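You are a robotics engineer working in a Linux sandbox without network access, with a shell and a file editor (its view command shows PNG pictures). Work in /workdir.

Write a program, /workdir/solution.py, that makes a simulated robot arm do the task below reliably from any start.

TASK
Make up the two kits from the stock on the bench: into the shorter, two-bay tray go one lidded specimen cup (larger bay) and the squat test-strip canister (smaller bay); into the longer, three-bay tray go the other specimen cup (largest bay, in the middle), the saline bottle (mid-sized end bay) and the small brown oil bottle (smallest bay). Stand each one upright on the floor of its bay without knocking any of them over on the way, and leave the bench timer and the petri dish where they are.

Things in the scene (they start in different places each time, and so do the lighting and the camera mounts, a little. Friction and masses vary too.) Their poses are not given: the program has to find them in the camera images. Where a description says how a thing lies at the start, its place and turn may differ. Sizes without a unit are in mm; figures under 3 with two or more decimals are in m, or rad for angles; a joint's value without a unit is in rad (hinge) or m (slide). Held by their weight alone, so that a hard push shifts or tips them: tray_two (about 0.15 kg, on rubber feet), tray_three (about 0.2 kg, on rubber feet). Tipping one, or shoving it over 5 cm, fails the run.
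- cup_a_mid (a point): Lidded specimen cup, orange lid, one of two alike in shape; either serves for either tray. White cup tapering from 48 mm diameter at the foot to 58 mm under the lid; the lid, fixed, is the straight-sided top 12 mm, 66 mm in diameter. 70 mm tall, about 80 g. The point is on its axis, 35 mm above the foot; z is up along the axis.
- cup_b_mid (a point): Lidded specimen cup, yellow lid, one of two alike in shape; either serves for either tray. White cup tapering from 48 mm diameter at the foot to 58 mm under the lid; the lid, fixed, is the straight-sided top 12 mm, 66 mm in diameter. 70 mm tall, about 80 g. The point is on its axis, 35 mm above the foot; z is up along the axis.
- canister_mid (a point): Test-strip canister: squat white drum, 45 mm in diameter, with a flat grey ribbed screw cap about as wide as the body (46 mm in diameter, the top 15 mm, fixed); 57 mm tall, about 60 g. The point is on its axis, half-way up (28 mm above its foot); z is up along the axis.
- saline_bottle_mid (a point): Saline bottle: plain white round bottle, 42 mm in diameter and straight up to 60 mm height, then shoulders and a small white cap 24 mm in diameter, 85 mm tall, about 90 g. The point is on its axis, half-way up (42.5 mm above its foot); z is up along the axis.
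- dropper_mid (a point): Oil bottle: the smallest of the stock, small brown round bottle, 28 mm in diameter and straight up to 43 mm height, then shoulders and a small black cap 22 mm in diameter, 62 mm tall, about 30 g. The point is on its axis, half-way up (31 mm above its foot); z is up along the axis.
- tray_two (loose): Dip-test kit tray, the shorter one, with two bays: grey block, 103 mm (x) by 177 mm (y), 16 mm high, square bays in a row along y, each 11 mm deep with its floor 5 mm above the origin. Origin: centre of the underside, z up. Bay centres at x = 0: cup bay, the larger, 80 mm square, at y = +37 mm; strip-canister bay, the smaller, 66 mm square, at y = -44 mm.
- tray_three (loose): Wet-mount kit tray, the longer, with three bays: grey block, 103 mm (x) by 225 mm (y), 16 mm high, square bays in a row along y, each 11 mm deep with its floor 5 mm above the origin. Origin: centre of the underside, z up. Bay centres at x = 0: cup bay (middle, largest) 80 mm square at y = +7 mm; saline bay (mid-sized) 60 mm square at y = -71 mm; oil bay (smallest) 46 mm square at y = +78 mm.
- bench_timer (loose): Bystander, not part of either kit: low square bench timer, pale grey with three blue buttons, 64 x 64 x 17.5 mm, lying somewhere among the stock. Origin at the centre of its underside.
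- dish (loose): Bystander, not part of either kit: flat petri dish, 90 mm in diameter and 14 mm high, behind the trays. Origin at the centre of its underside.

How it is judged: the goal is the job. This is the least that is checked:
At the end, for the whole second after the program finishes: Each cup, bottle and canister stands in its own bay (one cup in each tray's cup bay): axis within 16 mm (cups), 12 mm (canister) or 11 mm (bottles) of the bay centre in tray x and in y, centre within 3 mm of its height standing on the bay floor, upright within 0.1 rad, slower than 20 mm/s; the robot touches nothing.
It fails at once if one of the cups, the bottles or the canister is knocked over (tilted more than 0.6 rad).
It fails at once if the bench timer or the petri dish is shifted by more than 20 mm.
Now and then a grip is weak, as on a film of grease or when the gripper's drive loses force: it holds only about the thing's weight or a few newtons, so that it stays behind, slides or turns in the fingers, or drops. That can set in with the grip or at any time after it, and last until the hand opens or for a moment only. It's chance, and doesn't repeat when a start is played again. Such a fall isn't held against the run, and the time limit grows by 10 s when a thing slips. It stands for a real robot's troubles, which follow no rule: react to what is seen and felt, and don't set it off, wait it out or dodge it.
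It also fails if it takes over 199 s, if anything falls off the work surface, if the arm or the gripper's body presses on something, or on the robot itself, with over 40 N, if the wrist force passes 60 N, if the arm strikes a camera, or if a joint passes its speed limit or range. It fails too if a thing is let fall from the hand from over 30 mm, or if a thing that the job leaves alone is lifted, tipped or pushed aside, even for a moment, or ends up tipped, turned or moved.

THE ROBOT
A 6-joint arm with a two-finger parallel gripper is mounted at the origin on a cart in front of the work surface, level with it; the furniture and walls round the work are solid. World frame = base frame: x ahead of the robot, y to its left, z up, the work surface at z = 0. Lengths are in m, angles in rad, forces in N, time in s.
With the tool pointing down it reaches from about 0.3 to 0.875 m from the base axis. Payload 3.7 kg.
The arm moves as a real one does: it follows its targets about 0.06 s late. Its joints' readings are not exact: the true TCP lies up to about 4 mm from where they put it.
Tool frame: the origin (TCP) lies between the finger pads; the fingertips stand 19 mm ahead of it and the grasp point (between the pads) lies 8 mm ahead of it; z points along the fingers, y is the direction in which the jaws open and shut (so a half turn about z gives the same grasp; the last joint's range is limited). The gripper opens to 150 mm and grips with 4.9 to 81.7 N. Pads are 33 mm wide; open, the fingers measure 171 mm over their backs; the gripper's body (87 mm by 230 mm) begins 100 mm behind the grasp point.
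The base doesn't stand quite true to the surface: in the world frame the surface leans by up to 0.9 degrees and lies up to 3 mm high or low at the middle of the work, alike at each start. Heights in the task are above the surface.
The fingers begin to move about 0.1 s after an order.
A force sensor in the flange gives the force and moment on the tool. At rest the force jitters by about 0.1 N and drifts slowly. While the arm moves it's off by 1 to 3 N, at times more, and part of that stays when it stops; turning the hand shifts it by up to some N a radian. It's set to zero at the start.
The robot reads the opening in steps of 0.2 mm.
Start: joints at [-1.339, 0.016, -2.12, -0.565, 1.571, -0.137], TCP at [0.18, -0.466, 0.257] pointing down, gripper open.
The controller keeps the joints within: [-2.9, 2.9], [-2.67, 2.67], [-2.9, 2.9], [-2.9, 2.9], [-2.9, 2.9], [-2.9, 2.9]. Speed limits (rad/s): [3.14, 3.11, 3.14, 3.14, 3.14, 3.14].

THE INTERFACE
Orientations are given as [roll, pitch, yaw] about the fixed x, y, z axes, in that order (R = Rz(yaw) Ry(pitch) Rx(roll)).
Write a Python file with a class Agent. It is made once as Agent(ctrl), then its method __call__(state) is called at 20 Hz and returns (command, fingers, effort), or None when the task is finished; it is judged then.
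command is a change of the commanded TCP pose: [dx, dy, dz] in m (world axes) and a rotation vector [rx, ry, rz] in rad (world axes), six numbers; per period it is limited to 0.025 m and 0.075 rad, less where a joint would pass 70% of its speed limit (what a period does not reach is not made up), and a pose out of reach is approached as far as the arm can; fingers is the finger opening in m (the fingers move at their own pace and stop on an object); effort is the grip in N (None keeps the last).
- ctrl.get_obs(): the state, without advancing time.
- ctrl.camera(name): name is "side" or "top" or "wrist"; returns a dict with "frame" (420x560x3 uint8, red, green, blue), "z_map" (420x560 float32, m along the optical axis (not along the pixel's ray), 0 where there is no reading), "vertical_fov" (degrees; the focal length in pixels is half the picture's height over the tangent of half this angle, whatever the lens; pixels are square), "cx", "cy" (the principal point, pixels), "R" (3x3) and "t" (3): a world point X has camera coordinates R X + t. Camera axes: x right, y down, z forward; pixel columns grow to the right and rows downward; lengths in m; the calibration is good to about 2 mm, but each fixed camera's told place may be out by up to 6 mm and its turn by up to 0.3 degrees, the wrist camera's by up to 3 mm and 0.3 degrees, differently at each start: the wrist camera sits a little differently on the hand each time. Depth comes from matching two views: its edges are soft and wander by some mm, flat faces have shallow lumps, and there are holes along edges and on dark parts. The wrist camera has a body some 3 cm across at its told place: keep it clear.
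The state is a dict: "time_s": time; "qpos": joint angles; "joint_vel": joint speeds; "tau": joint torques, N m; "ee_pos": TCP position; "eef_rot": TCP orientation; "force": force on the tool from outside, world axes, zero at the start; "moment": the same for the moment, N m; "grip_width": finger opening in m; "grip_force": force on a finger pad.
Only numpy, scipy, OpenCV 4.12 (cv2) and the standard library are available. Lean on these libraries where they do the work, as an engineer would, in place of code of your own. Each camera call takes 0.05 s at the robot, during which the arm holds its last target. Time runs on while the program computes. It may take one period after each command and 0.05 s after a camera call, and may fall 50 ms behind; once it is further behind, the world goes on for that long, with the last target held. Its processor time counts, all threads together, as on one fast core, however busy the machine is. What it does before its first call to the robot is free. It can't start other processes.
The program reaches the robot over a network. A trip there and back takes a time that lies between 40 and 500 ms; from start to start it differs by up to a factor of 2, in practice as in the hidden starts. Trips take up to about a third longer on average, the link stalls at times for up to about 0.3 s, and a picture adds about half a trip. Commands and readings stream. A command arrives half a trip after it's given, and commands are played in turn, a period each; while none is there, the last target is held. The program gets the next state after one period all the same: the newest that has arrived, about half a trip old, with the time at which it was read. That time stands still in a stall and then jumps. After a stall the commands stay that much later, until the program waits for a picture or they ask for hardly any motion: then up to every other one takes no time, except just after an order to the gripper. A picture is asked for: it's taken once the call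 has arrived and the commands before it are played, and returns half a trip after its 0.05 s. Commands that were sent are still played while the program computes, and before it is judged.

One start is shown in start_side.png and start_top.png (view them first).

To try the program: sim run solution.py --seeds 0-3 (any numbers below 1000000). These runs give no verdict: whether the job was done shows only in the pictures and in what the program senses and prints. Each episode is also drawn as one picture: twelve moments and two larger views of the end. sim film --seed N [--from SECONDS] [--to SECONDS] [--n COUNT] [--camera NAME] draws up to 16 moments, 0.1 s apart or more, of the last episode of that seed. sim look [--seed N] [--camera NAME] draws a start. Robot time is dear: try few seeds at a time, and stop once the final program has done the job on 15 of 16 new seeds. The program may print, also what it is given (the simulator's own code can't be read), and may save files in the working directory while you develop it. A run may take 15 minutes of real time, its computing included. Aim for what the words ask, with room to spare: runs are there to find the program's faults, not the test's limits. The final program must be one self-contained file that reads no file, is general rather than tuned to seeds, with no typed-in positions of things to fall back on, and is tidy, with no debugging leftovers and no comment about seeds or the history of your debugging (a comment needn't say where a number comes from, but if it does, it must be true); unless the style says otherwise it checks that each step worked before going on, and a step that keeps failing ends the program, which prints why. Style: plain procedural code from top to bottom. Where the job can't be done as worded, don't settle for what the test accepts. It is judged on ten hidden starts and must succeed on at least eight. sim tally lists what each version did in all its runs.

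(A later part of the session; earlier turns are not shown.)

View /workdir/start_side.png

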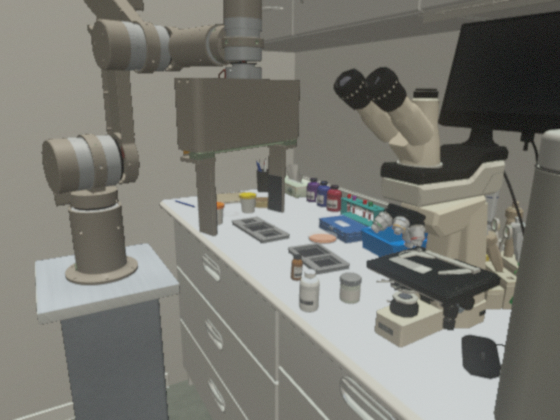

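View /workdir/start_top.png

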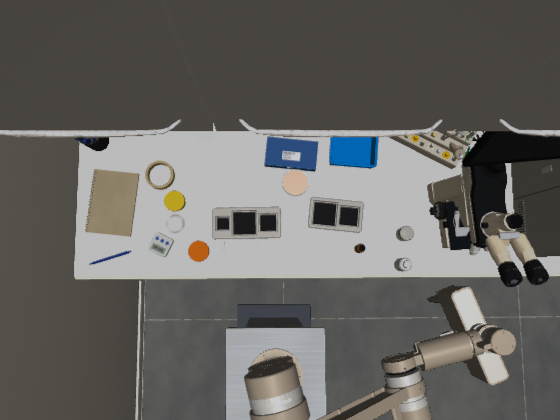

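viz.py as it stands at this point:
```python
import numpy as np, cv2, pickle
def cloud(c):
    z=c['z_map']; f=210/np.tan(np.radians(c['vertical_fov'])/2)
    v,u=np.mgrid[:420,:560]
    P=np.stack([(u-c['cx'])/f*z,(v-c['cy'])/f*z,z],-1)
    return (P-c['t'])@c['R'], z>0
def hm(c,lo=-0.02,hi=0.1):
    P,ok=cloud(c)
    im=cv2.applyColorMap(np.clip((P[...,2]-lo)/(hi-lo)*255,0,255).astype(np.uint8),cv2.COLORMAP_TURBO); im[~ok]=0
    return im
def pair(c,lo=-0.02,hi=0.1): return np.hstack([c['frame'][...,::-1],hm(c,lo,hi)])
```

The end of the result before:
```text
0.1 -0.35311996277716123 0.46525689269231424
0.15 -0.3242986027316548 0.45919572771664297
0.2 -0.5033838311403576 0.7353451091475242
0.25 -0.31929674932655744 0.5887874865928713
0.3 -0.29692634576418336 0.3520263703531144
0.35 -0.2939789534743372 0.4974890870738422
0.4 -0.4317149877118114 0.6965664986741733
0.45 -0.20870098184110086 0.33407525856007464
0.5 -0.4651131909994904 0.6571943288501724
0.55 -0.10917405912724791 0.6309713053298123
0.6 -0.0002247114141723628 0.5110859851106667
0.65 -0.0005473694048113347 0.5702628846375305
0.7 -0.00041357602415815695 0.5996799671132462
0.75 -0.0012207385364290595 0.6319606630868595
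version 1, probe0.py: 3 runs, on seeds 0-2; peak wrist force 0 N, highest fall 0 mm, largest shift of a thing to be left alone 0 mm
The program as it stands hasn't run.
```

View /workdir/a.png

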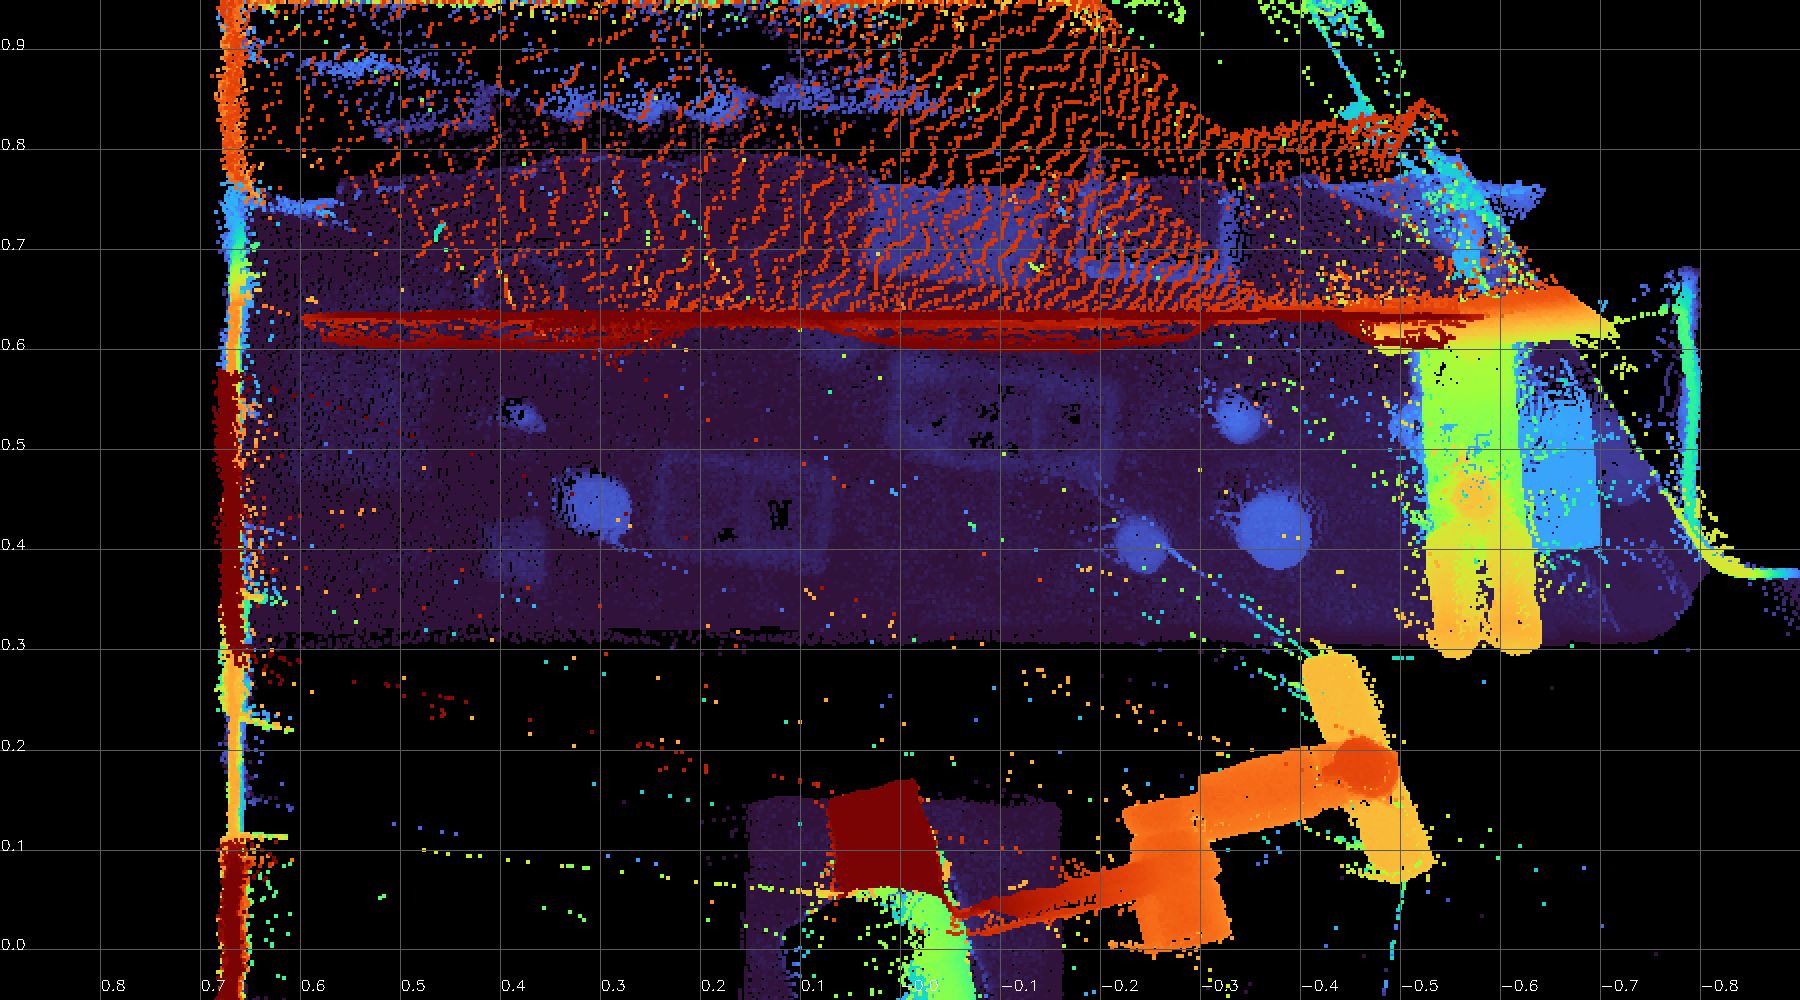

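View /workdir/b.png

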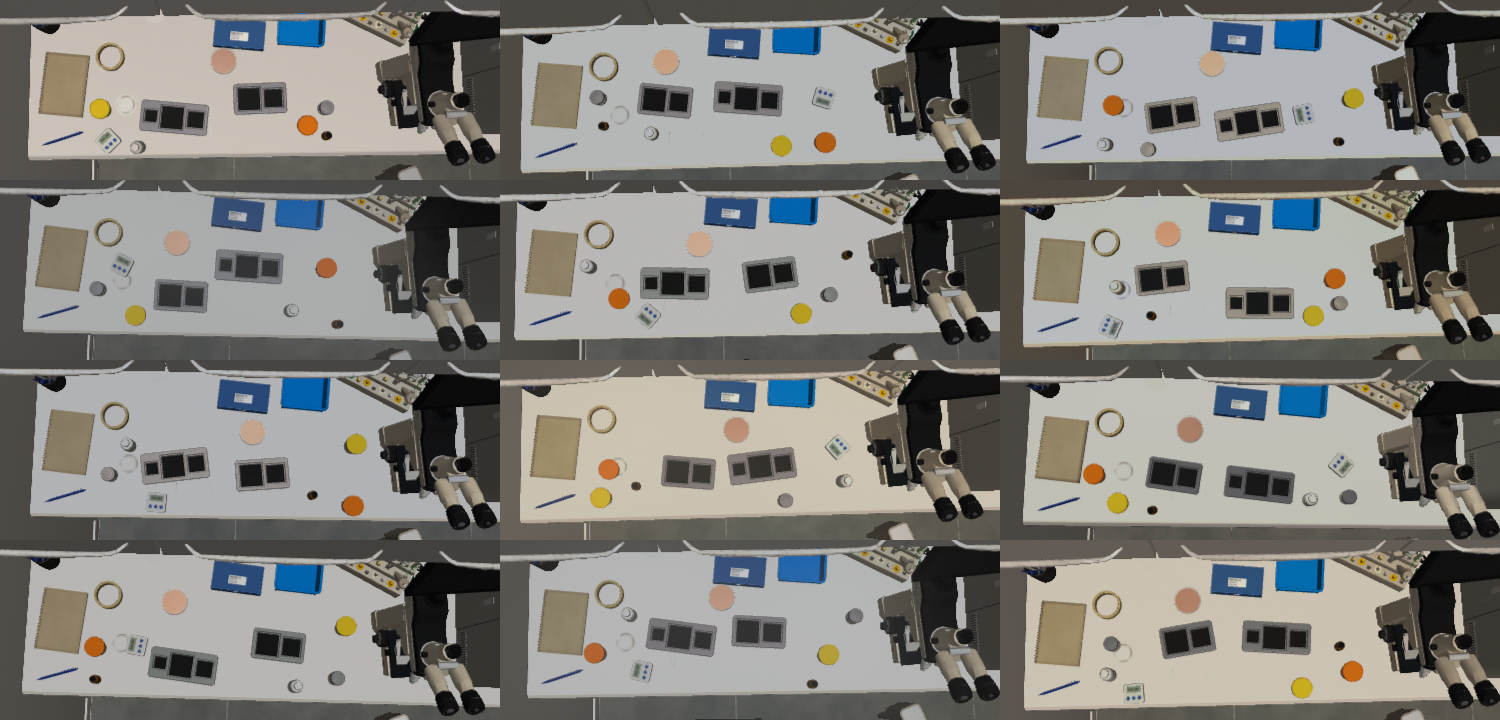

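```bash
cd /workdir; cat > probe1.py <<'E'
import numpy as np, pickle
from scipy.spatial.transform import Rotation as Rot
class Agent:
    def __init__(s, ctrl):
        s.c=ctrl; s.g=None; s.log=[]; s.pics=[]; s.w=0.15
    def snap(s,n):
        c=s.c.camera(n); c['name']=n; c['st']=s.c.get_obs(); s.pics.append(c)
    def move(s,p,yaw,v=0.25):
        p=np.array(p); d=p-s.p; dy=yaw-s.yaw
        n=int(max(np.linalg.norm(d)/v,abs(dy)/0.9,0.3)*1.5*20)
        u=np.linspace(0,1,n+1); u=u*u*(3-2*u)
        for k in np.diff(u):
            s.p=s.p+d*k; s.yaw+=dy*k
            yield np.r_[d*k,0,0,dy*k],s.w,30
        for i in range(12): yield np.zeros(6),s.w,30
        print(round(s.st['time_s'],2),(s.st['ee_pos']-p).round(4),s.st['eef_rot'].round(4),s.st['qpos'].round(2),s.st['force'].round(2))
    def run(s):
        s.p=s.st['ee_pos'].copy(); s.yaw=s.st['eef_rot'][2]
        s.snap('top')
        yield from s.move([0.32,-0.25,0.24],-0.6)
        yield from s.move([0.45,-0.25,0.2],0); s.snap('wrist'); s.snap('side')
        yield from s.move([0.45,0.0,0.2],0); s.snap('wrist')
        yield from s.move([0.45,0.28,0.2],0); s.snap('wrist'); s.snap('top')
        yield from s.move([0.45,0.32,0.13],1.57); s.snap('wrist')
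        yield from s.move([0.45,0.12,0.13],1.57); s.snap('wrist')
        yield from s.move([0.45,0.12,0.13],-1.57); s.snap('wrist')
        s.w=0.06
        yield from s.move([0.55,-0.12,0.13],0); s.snap('wrist'); s.snap('side')
        s.w=0.09
        yield from s.move([0.45,-0.32,0.13],1.57); s.snap('wrist'); s.snap('side'); s.snap('top')
        s.w=0.0
        yield from s.move([0.45,-0.1,0.2],-1.57); s.snap('wrist'); s.snap('side')
        pickle.dump((s.pics,s.log),open('/workdir/d/p1_%d.pkl'%(s.pics[0]['frame'].sum()%1000),'wb'))
    def __call__(s, st):
        s.st=st
        if s.g is None: s.g=s.run()
        r=next(s.g,None); s.log.append((st,s.p.copy(),s.yaw,s.w)); return r
E
sim run probe1.py --seeds 3; ls d; python3 -c "
from viz import *;import glob
pics,log=pickle.load(open(glob.glob('d/p1_*')[0],'rb'))
w=[p for p in pics if p['name']=='wrist']
cv2.imwrite('a.png',np.vstack([np.hstack([pair(w[i]),pair(w[i+1])]) for i in (0,2,4,6)]))
w=[p['frame'][...,::-1] for p in pics if p['name']!='wrist'][1:]
cv2.imwrite('b.png',np.vstack([np.hstack(w[:3]),np.hstack(w[3:6])]))
"
```

View /workdir/a.png

View /workdir/b.png

```text
seed 3: ran (37.38 s)
  peaks (forces smoothed over 0.04 s; joint_speed as a share of its limit): {'wrist_N': 1.16, 'joint_speed': 0.37}
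  printed:
    2.32 [-0.0002 -0.      0.0003] [ 3.1415e+00 -4.0000e-04 -6.0000e-01] [-0.83 -0.2  -2.37 -0.6   1.57 -0.23] [-1.25 -0.08 -0.66]
    3.87 [ 0.0003 -0.0001  0.0004] [ 3.1412e+00 -5.0000e-04  4.0000e-04] [-0.64  0.15 -2.19 -0.77  1.57 -0.64] [-2.92  0.44 -0.51]
    6.58 [-0.0002 -0.0001  0.0003] [-3.1416e+00 -2.0000e-04 -0.0000e+00] [-0.15  0.   -2.36 -0.79  1.57 -0.15] [-2.16  0.01 -0.01]
    9.18 [ 0.0001 -0.      0.0001] [3.1416e+00 1.0000e-04 1.0000e-04] [ 0.43  0.18 -2.15 -0.76  1.57  0.43] [-2.18 -0.04 -0.47]
    12.99 [ 0.0001 -0.0002  0.0003] [ 3.1415e+00 -1.0000e-04  1.5699e+00] [ 0.49  0.38 -2.17 -0.99  1.57 -1.08] [-3.08 -2.53 -0.46]
    14.93 [-0.0004 -0.0005  0.0001] [-3.1412e+00  3.0000e-04  1.5696e+00] [ 0.11  0.24 -2.43 -1.09  1.57 -1.46] [-3.33 -2.09 -0.39]
    21.32 [ 0.     -0.      0.0002] [-3.1415e+00  1.0000e-04 -1.5698e+00] [ 0.11  0.24 -2.43 -1.09  1.57  1.68] [ 0.62 -0.64 -0.39]
    24.88 [ 0.     -0.0004  0.0001] [-3.1415e+00  1.0000e-04 -4.0000e-04] [-0.34  0.4  -2.14 -0.97  1.57 -0.34] [-2.06  0.66 -0.56]
    28.7 [0.0001 0.     0.0002] [ 3.1415 -0.      1.5703] [-0.74  0.38 -2.17 -0.99  1.57 -2.31] [-2.55 -1.69 -0.55]
    35.4 [ 0.     -0.0001  0.0002] [ 3.1416 -0.     -1.57  ] [-0.37  0.03 -2.33 -0.79  1.57  1.2 ] [ 0.26 -1.39 -0.91]
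seed 3 drawn, picture: /workdir/pics/film_4_3.png
1 run
p0_0.pkl
p0_1.pkl
p0_2.pkl
p1_943.pkl
```

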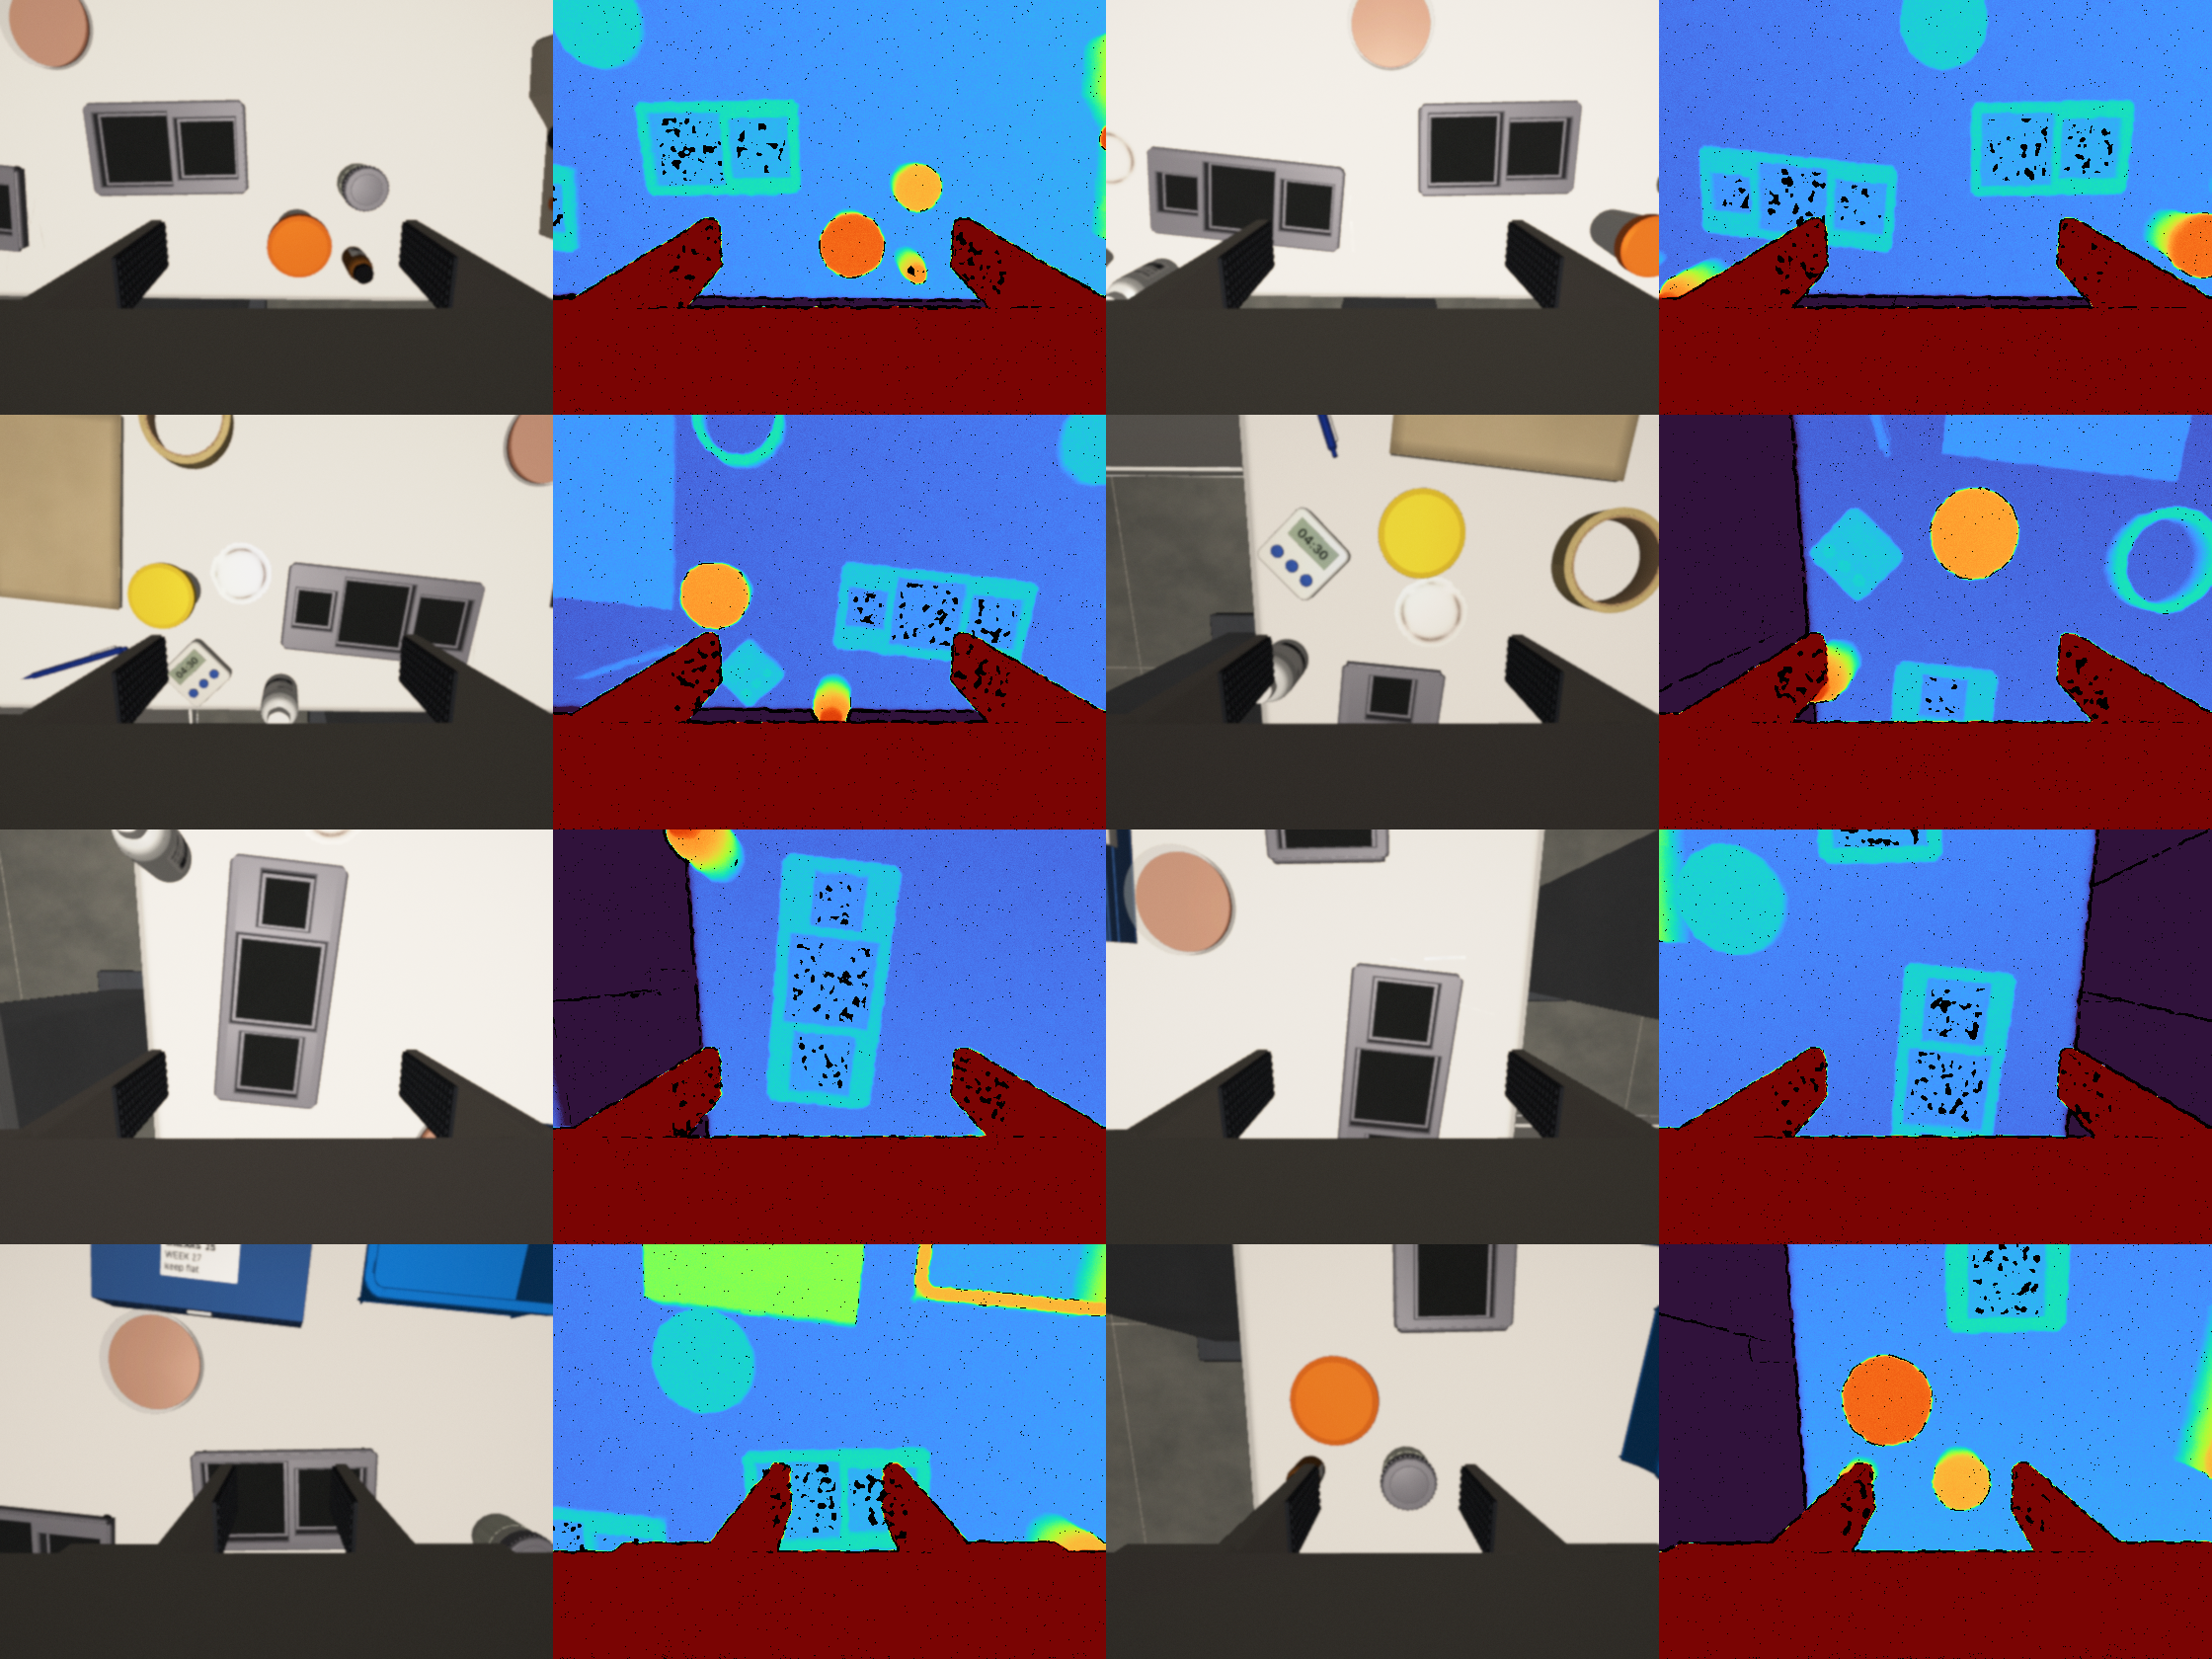

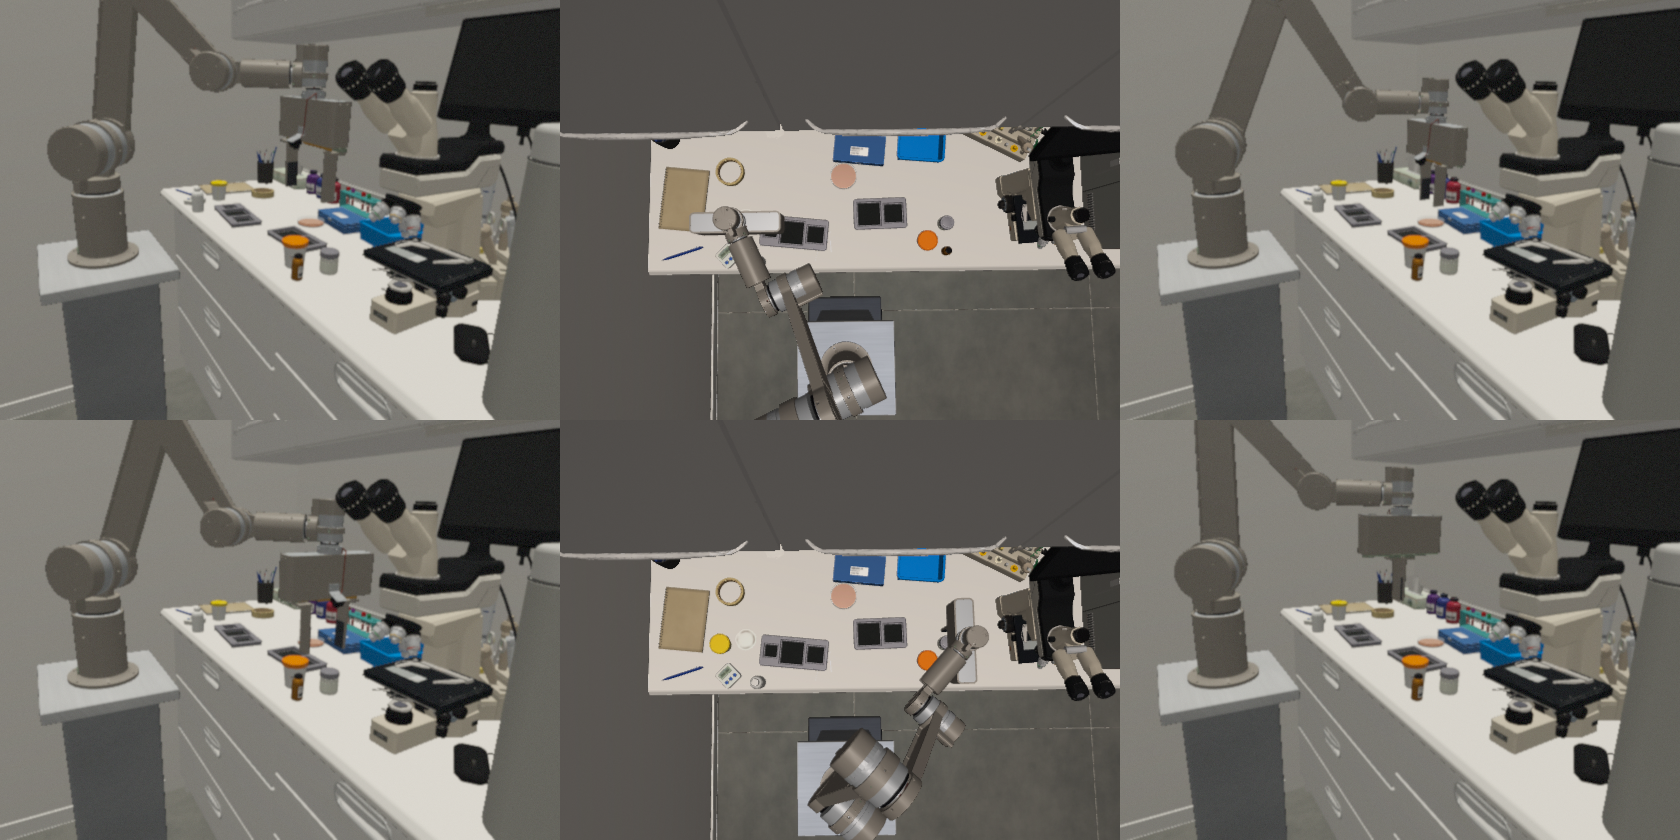

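```bash
cd /workdir; cat > m2.py <<'E'
from viz import *
import glob
from scipy.spatial.transform import Rotation as Rot
pics,log=pickle.load(open('d/p1_943.pkl','rb'))
w=[p for p in pics if p['name']=='wrist']
def scat(a,b,lim,sc=4000):
    im=np.full((int((lim[3]-lim[2])*sc),int((lim[1]-lim[0])*sc),3),255,np.uint8)
    for g in np.arange(-.3,.3,.01):
        c=(150,150,255) if abs(g)<1e-6 else (220,220,220)
        cv2.line(im,(int((g-lim[0])*sc),0),(int((g-lim[0])*sc),5000),c); cv2.line(im,(0,int((lim[3]-g)*sc)),(5000,int((lim[3]-g)*sc)),c)
    i=((lim[3]-b)*sc).astype(int);j=((a-lim[0])*sc).astype(int);k=(i>=0)&(j>=0)&(i<im.shape[0])&(j<im.shape[1]); im[i[k],j[k]]=0
    return im
c=w[0];P,ok=cloud(c);R=Rot.from_euler('xyz',c['st']['eef_rot']).as_matrix();Q=(P[ok]-c['st']['ee_pos'])@R
print((-c['R'].T@c['t']-c['st']['ee_pos'])@R)
Q=Q[Q[:,2]<0.05]
a=np.hstack([scat(Q[:,1],-Q[:,2],(-.12,.12,-.03,.2)),scat(Q[:,0],-Q[:,2],(-.05,.08,-.03,.2))])
ims=[]
# plane
def plane(P):
    k=abs(P[:,2])<0.02
    for t in(.01,.005,.003,.002):
        A=np.c_[P[:,:2],np.ones(len(P))]; p=np.linalg.lstsq(A[k],P[k,2],rcond=None)[0]; r=P[:,2]-A@p; k=abs(r)<t
    return p,r[k].std()
for c in w:
    P,ok=cloud(c); p,s=plane(P[ok]); print(p.round(4),round(s,4),(p@[.45,0,1]).round(4))
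for fn in ['d/p0_0.pkl','d/p0_1.pkl','d/p0_2.pkl']:
    c=pickle.load(open(fn,'rb'))['top'];P,ok=cloud(c);P=P[ok];P=P[(P[:,0]>.33)&(abs(P[:,1])<.5)]; p,s=plane(P); print('top',p.round(4),round(s,4),(p@[.45,0,1]).round(4))
from scipy import ndimage as ndi
for i in (0,2,4,7):
    c=w[i];P,ok=cloud(c);p,s=plane(P[ok]);h=P[...,2]-(P[...,:2]@p[:2]+p[2])
    L,n=ndi.label(ok&(h>0.04)&(h<0.095))
    for l in range(1,n+1):
        m=L==l
        if m.sum()<200: continue
        top=np.percentile(h[m],95); ctr=P[m&(h>top-.006)][:,:2].mean(0); r=np.linalg.norm(P[...,:2]-ctr,axis=-1); k=ok&(r<.05)
        print(i,ctr.round(4),round(top,4),m.sum()); ims.append(scat(r[k],h[k],(0,.045,-.005,.095)))
b=np.hstack(ims); W=max(a.shape[1],b.shape[1])
cv2.imwrite('a.png',np.vstack([cv2.copyMakeBorder(x,0,0,0,W-x.shape[1],0) for x in(a,b)]))
t=np.array([l[0]['time_s'] for l in log]); 
for l in log[-60:-10:2]: print(round(l[0]['time_s'],2),l[0]['force'].round(2),l[0]['grip_width'],(l[1]-l[0]['ee_pos']).round(4))
g=[(round(l[0]['time_s'],2),round(l[0]['grip_width'],4),l[3]) for l in log]; i=[k for k,x in enumerate(g) if x[2]==0.06][0]; print(g[i-1:i+30])
E
python3 m2.py
```

View /workdir/a.png

```text
[ 0.06971852 -0.00210224 -0.18675444]
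[ 0.0002 -0.0122  0.0007] 0.0008 0.0008
[-0.     -0.0104  0.    ] 0.0008 0.0
[-0.0009 -0.0068 -0.0011] 0.0008 -0.0016
[-0.0021 -0.0131  0.0008] 0.0007 -0.0001
[-0.0017 -0.0144  0.0008] 0.0007 -0.0
[ 0.0046 -0.0106 -0.0026] 0.0007 -0.0005
[ 0.0031 -0.0117 -0.0012] 0.0008 0.0002
[-0.0008 -0.0174 -0.0003] 0.0007 -0.0007
[ 0.0069 -0.0123 -0.0029] 0.0008 0.0002
top [ 0.0001 -0.0103  0.0026] 0.0011 0.0027
top [-0.0031 -0.011   0.0018] 0.0011 0.0004
top [ 0.0002 -0.0135  0.0016] 0.0011 0.0017
0 [ 0.4684 -0.3312] 0.0576 1741
0 [ 0.4126 -0.2651] 0.0713 3277
0 [ 0.379  -0.3338] 0.0626 501
2 [0.476  0.3998] 0.071 3640
2 [0.3561 0.2858] 0.0847 1147
4 [0.3496 0.2737] 0.0808 2057
7 [ 0.4089 -0.2655] 0.0714 6370
7 [ 0.6645 -0.3149] 0.0556 365
7 [ 0.4647 -0.3318] 0.0575 2547
32.39 [-2.87 -0.83 -1.29] 0.000434 [-0.      0.0194  0.0059]
32.49 [-1.48 -1.61 -0.98] 0.000434 [-0.      0.0193  0.0058]
32.59 [-1.15 -1.38 -0.96] 0.000434 [-0.      0.0191  0.0058]
32.66 [-1.11 -0.34 -0.23] 0.000434 [-0.      0.021   0.0064]
32.77 [-1.27  0.06  0.22] 0.000434 [-0.      0.0197  0.006 ]
32.89 [-1.51  0.03 -1.45] 0.000434 [-0.      0.0184  0.0055]
33.0 [-1.7  -0.82 -0.65] 0.000434 [-0.      0.0175  0.0053]
33.1 [-1.27 -0.78 -0.36] 0.000434 [-0.      0.0171  0.0051]
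33.19 [-2.09 -0.62 -1.58] 0.000434 [-0.      0.0171  0.0051]
33.3 [-0.49 -0.48  0.15] 0.000434 [-0.0001  0.0161  0.0048]
33.4 [-0.05 -1.   -0.38] 0.000434 [-0.      0.0155  0.0046]
33.49 [-1.3  -0.95 -0.12] 0.000434 [-0.0001  0.0153  0.0045]
33.58 [ 0.12 -0.62 -0.11] 0.000434 [-0.0001  0.015   0.0045]
33.7 [ 0.21  0.2  -0.83] 0.000434 [-0.0001  0.0134  0.0039]
33.79 [ 0.12 -0.2  -1.07] 0.000434 [-0.0001  0.013   0.0038]
33.9 [-0.29 -0.23 -0.8 ] 0.000434 [-0.0001  0.0118  0.0034]
34.0 [ 0.56 -0.92  0.08] 0.000434 [-0.0001  0.0108  0.0031]
34.09 [ 0.56 -1.16 -0.78] 0.000434 [-0.0001  0.0102  0.0029]
34.2 [ 0.67 -1.4  -0.42] 0.000434 [-0.0001  0.0089  0.0025]
34.3 [ 1.05 -1.25 -0.55] 0.000434 [-0.0001  0.0078  0.0021]
34.4 [-0.29 -1.26 -0.99] 0.000434 [-0.0001  0.0067  0.0018]
34.49 [ 0.42 -0.92 -1.16] 0.000434 [-0.0001  0.0057  0.0015]
34.6 [ 0.49 -0.72 -0.78] 0.000434 [-0.0001  0.0044  0.0011]
34.67 [ 0.23 -1.03 -0.74] 0.000434 [-0.      0.0035  0.0008]
34.76 [ 0.3  -1.01 -0.87] 0.000434 [-0.      0.0022  0.0004]
[(21.27, 0.1499, 0.15), (21.32, 0.1499, 0.06), (21.71, 0.1499, 0.06), (21.75, 0.1499, 0.06), (21.8, 0.1499, 0.06), (21.84, 0.1499, 0.06), (21.88, 0.1499, 0.06), (21.98, 0.1471, 0.06), (22.02, 0.1404, 0.06), (22.03, 0.1391, 0.06), (22.08, 0.1309, 0.06), (22.16, 0.1178, 0.06), (22.2, 0.1105, 0.06), (22.26, 0.1003, 0.06), (22.32, 0.0883, 0.06), (22.38, 0.0794, 0.06), (22.41, 0.0736, 0.06), (22.46, 0.0655, 0.06), (22.52, 0.0614, 0.06), (22.57, 0.0605, 0.06), (22.62, 0.0601, 0.06), (22.67, 0.0601, 0.06), (22.72, 0.0601, 0.06), (22.76, 0.0601, 0.06), (22.82, 0.0601, 0.06), (22.88, 0.0601, 0.06), (22.92, 0.0599, 0.06), (22.95, 0.0599, 0.06), (23.02, 0.0599, 0.06), (23.06, 0.0599, 0.06), (23.11, 0.0599, 0.06)]
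```

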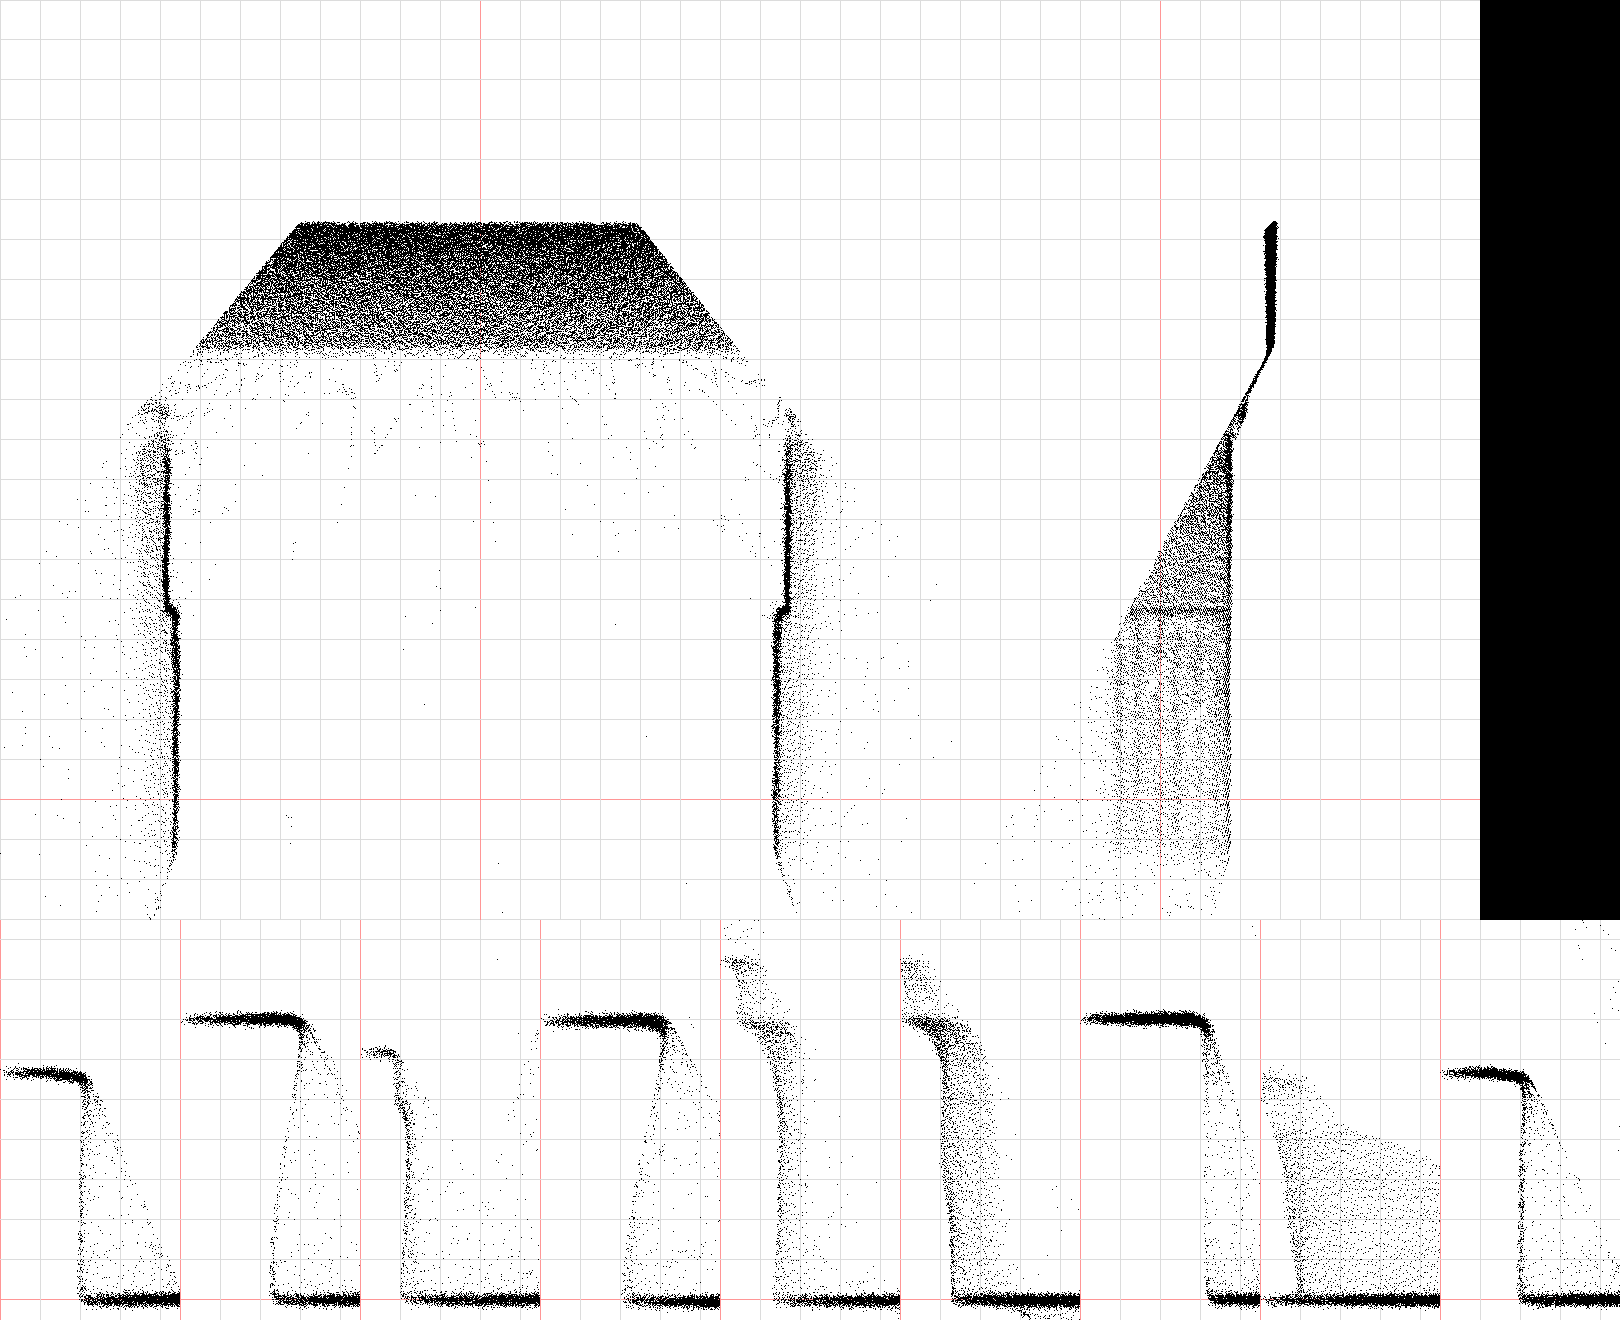

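```bash
cd /workdir; python3 - <<'E'
s=open('probe1.py').read()
a=s.index("        s.snap('top')\n"); b=s.index("        pickle.dump")
s=s[:a]+'''        s.snap('top'); s.snap('wrist')
        yield from s.move([0.42,-0.27,0.26],0); s.snap('wrist')
        for y in (-0.09,0.1,0.29):
            yield from s.move([0.42,y,0.26],0); s.snap('wrist')
        from viz import cloud
        from scipy.spatial import cKDTree
        P=np.vstack([(lambda a:a[0][a[1]][::5])(cloud(c)) for c in s.pics[2:]])
        h=P[:,2]+0.011*P[:,1]
        T=cKDTree(P[(h>0.009)&(h<0.1)][:,:2])
        G=np.array([(x,y) for x in np.arange(.37,.53,.02) for y in np.arange(-.3,.3,.02)])
        d=T.query(G,k=8)[0][:,-1]; g=G[d.argmax()]; print(g,d.max())
        yield from s.move([g[0],g[1],0.14],0); s.snap('wrist')
        s.w=0.01
        yield from s.move([g[0],g[1],0.14],0)
        z0=0.019-0.011*g[1]
        yield from s.move([g[0],g[1],z0+0.008],0)
        f0=s.st['force'][2]
        while s.st['force'][2]-f0<4 and s.p[2]>z0-0.008:
            s.p=s.p-[0,0,0.0002]
            yield np.r_[0,0,-0.0002,0,0,0],s.w,30
        for i in range(10): yield np.zeros(6),s.w,30
        yield from s.move([g[0],g[1],0.06],0)
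'''+s[b:].replace('p1_','p2_')
s="import sys; sys.path.insert(0,'/workdir')\n"+s
open('probe2.py','w').write(s)
E
sim run probe2.py --seeds 4-6 | cut -c1-150; ls d
```

```text
seed 4: ran (21.04 s, 0.2 s of it while the program computed)
  peaks (forces smoothed over 0.04 s; joint_speed as a share of its limit): {'wrist_N': 30.61, 'joint_speed': 0.49}
  printed:
    3.33 [0.0001 0.0001 0.0002] [-3.1415e+00 -0.0000e+00  5.0000e-04] [-0.71  0.01 -2.12 -0.56  1.57 -0.71] [ 4.54 -2.16  0.11]
    5.33 [-0.      0.0005  0.0005] [ 3.1412e+00 -6.0000e-04  1.6000e-03] [-0.37 -0.17 -2.27 -0.53  1.57 -0.37] [ 5.21 -1.94  0.18]
    7.47 [-0.0001 -0.0003  0.0001] [-3.1414e+00  5.0000e-04 -4.0000e-04] [ 0.07 -0.16 -2.27 -0.54  1.57  0.07] [ 5.39 -1.54 -0.05]
    9.6 [ 0.0004 -0.0001  0.0004] [-3.1415e+00 -9.0000e-04 -1.0000e-04] [ 0.47  0.04 -2.09 -0.56  1.57  0.47] [ 4.88 -2.2  -0.  ]
    [4.10000000e-01 2.77555756e-16] 0.07453729278060851
    12.64 [-0.0001 -0.0002  0.0002] [-3.1414e+00  0.0000e+00 -3.0000e-04] [-0.17  0.1  -2.56 -1.09  1.57 -0.17] [ 4.78 -0.85  0.4 ]
    14.12 [ 0.0001 -0.0001  0.0003] [ 3.1416e+00 -2.0000e-04  1.0000e-04] [-0.17  0.1  -2.56 -1.09  1.57 -0.17] [ 4.7  -0.95  0.37]
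    15.38 [ 0.0013 -0.0003  0.0018] [ 3.1409e+00 -4.3000e-03  2.0000e-04] [-0.17  0.64 -2.67 -1.75  1.57 -0.17] [ 4.75 -1.74 -0.05]
    19.53 [-0.0009 -0.0001 -0.001 ] [-3.1412e+00  3.1000e-03 -1.0000e-04] [-0.17  0.48 -2.66 -1.56  1.57 -0.17] [ 5.1  -1.56  0.54]
seed 5: ran (20.34 s, 0.13 s of it while the program computed)
  peaks (forces smoothed over 0.04 s; joint_speed as a share of its limit): {'wrist_N': 26.38, 'joint_speed': 0.3}
  printed:
    3.31 [ 0.0001 -0.      0.0001] [-3.1415e+00  3.0000e-04  4.0000e-04] [-0.71  0.01 -2.12 -0.56  1.57 -0.71] [-2.41 -3.79 -0.07]
    5.23 [-0.0002 -0.0001  0.0001] [-3.1413e+00 -1.0000e-04 -3.0000e-04] [-0.37 -0.17 -2.27 -0.53  1.57 -0.37] [-2.   -3.51  0.15]
    7.22 [-0.0001 -0.0004  0.0001] [ 3.1413e+00  2.0000e-04 -4.0000e-04] [ 0.07 -0.16 -2.27 -0.54  1.57  0.07] [-2.36 -3.77 -0.43]
    9.25 [ 0.0004 -0.0001  0.0003] [-3.1413e+00 -8.0000e-04 -1.0000e-04] [ 0.47  0.04 -2.09 -0.56  1.57  0.47] [-2.11 -3.64  0.21]
    [0.53 0.02] 0.05468222959539626
    12.21 [-0.0001 -0.0002 -0.0001] [-3.1414e+00  5.0000e-04 -2.0000e-04] [-0.09  0.32 -2.23 -0.98  1.57 -0.09] [-2.48 -3.3  -0.04]
    13.55 [ 0.0001 -0.0002  0.0002] [ 3.1416e+00 -1.0000e-04 -0.0000e+00] [-0.09  0.32 -2.23 -0.98  1.57 -0.09] [-2.89 -3.15 -0.04]
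    14.82 [ 0.0011 -0.0002  0.0018] [ 3.1413 -0.0033  0.    ] [-0.09  0.65 -2.3  -1.38  1.57 -0.09] [-2.66 -3.59 -0.37]
    18.85 [-0.0004  0.     -0.0004] [-3.1416e+00  1.2000e-03  1.0000e-04] [-0.09  0.55 -2.29 -1.27  1.57 -0.09] [-2.3  -3.46  0.05]
seed 6: ran (21.0 s, 0.24 s of it while the program computed)
  peaks (forces smoothed over 0.04 s; joint_speed as a share of its limit): {'wrist_N': 39.34, 'joint_speed': 0.43}
  printed:
    3.18 [0.0001 0.     0.0002] [3.1415e+00 0.0000e+00 5.0000e-04] [-0.71  0.01 -2.12 -0.56  1.57 -0.71] [-6.32 -1.28  0.29]
    5.18 [-0.0002 -0.0002  0.0003] [-3.1416e+00 -3.0000e-04 -2.0000e-04] [-0.37 -0.17 -2.27 -0.53  1.57 -0.37] [-6.5  -1.45 -0.2 ]
    7.22 [-0.0001 -0.0003  0.0001] [ 3.1415e+00  4.0000e-04 -3.0000e-04] [ 0.07 -0.16 -2.27 -0.54  1.57  0.07] [-6.57 -1.38  0.22]
    9.31 [ 0.0004 -0.      0.0004] [-3.1412e+00 -7.0000e-04 -1.0000e-04] [ 0.47  0.04 -2.09 -0.55  1.57  0.47] [-6.03 -1.7   0.09]
    [ 0.43 -0.04] 0.06641611370431438
    12.6 [ 0.0001 -0.0003  0.0002] [-3.1416e+00 -1.0000e-04 -4.0000e-04] [-0.25  0.14 -2.51 -1.08  1.57 -0.25] [-6.39 -1.14  0.91]
    14.01 [ 0.     -0.0001  0.0002] [-3.1416e+00  0.0000e+00  1.0000e-04] [-0.25  0.14 -2.51 -1.08  1.57 -0.25] [-5.94 -1.47  0.45]
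    15.28 [ 0.0007 -0.0002  0.0012] [ 3.141e+00 -2.200e-03  2.000e-04] [-0.25  0.63 -2.61 -1.66  1.57 -0.25] [-6.11 -1.28  0.33]
    19.48 [-0.0007  0.0001 -0.0009] [-3.1411e+00  2.6000e-03 -1.0000e-04] [-0.25  0.48 -2.59 -1.5   1.57 -0.25] [-5.73 -1.1   0.63]
seed 4 drawn, picture: /workdir/pics/film_7_4.png
seed 5 drawn, picture: /workdir/pics/film_7_5.png
seed 6 drawn, picture: /workdir/pics/film_7_6.png
3 run
p0_0.pkl
p0_1.pkl
p0_2.pkl
p1_943.pkl
p2_287.pkl
p2_475.pkl
p2_560.pkl
```

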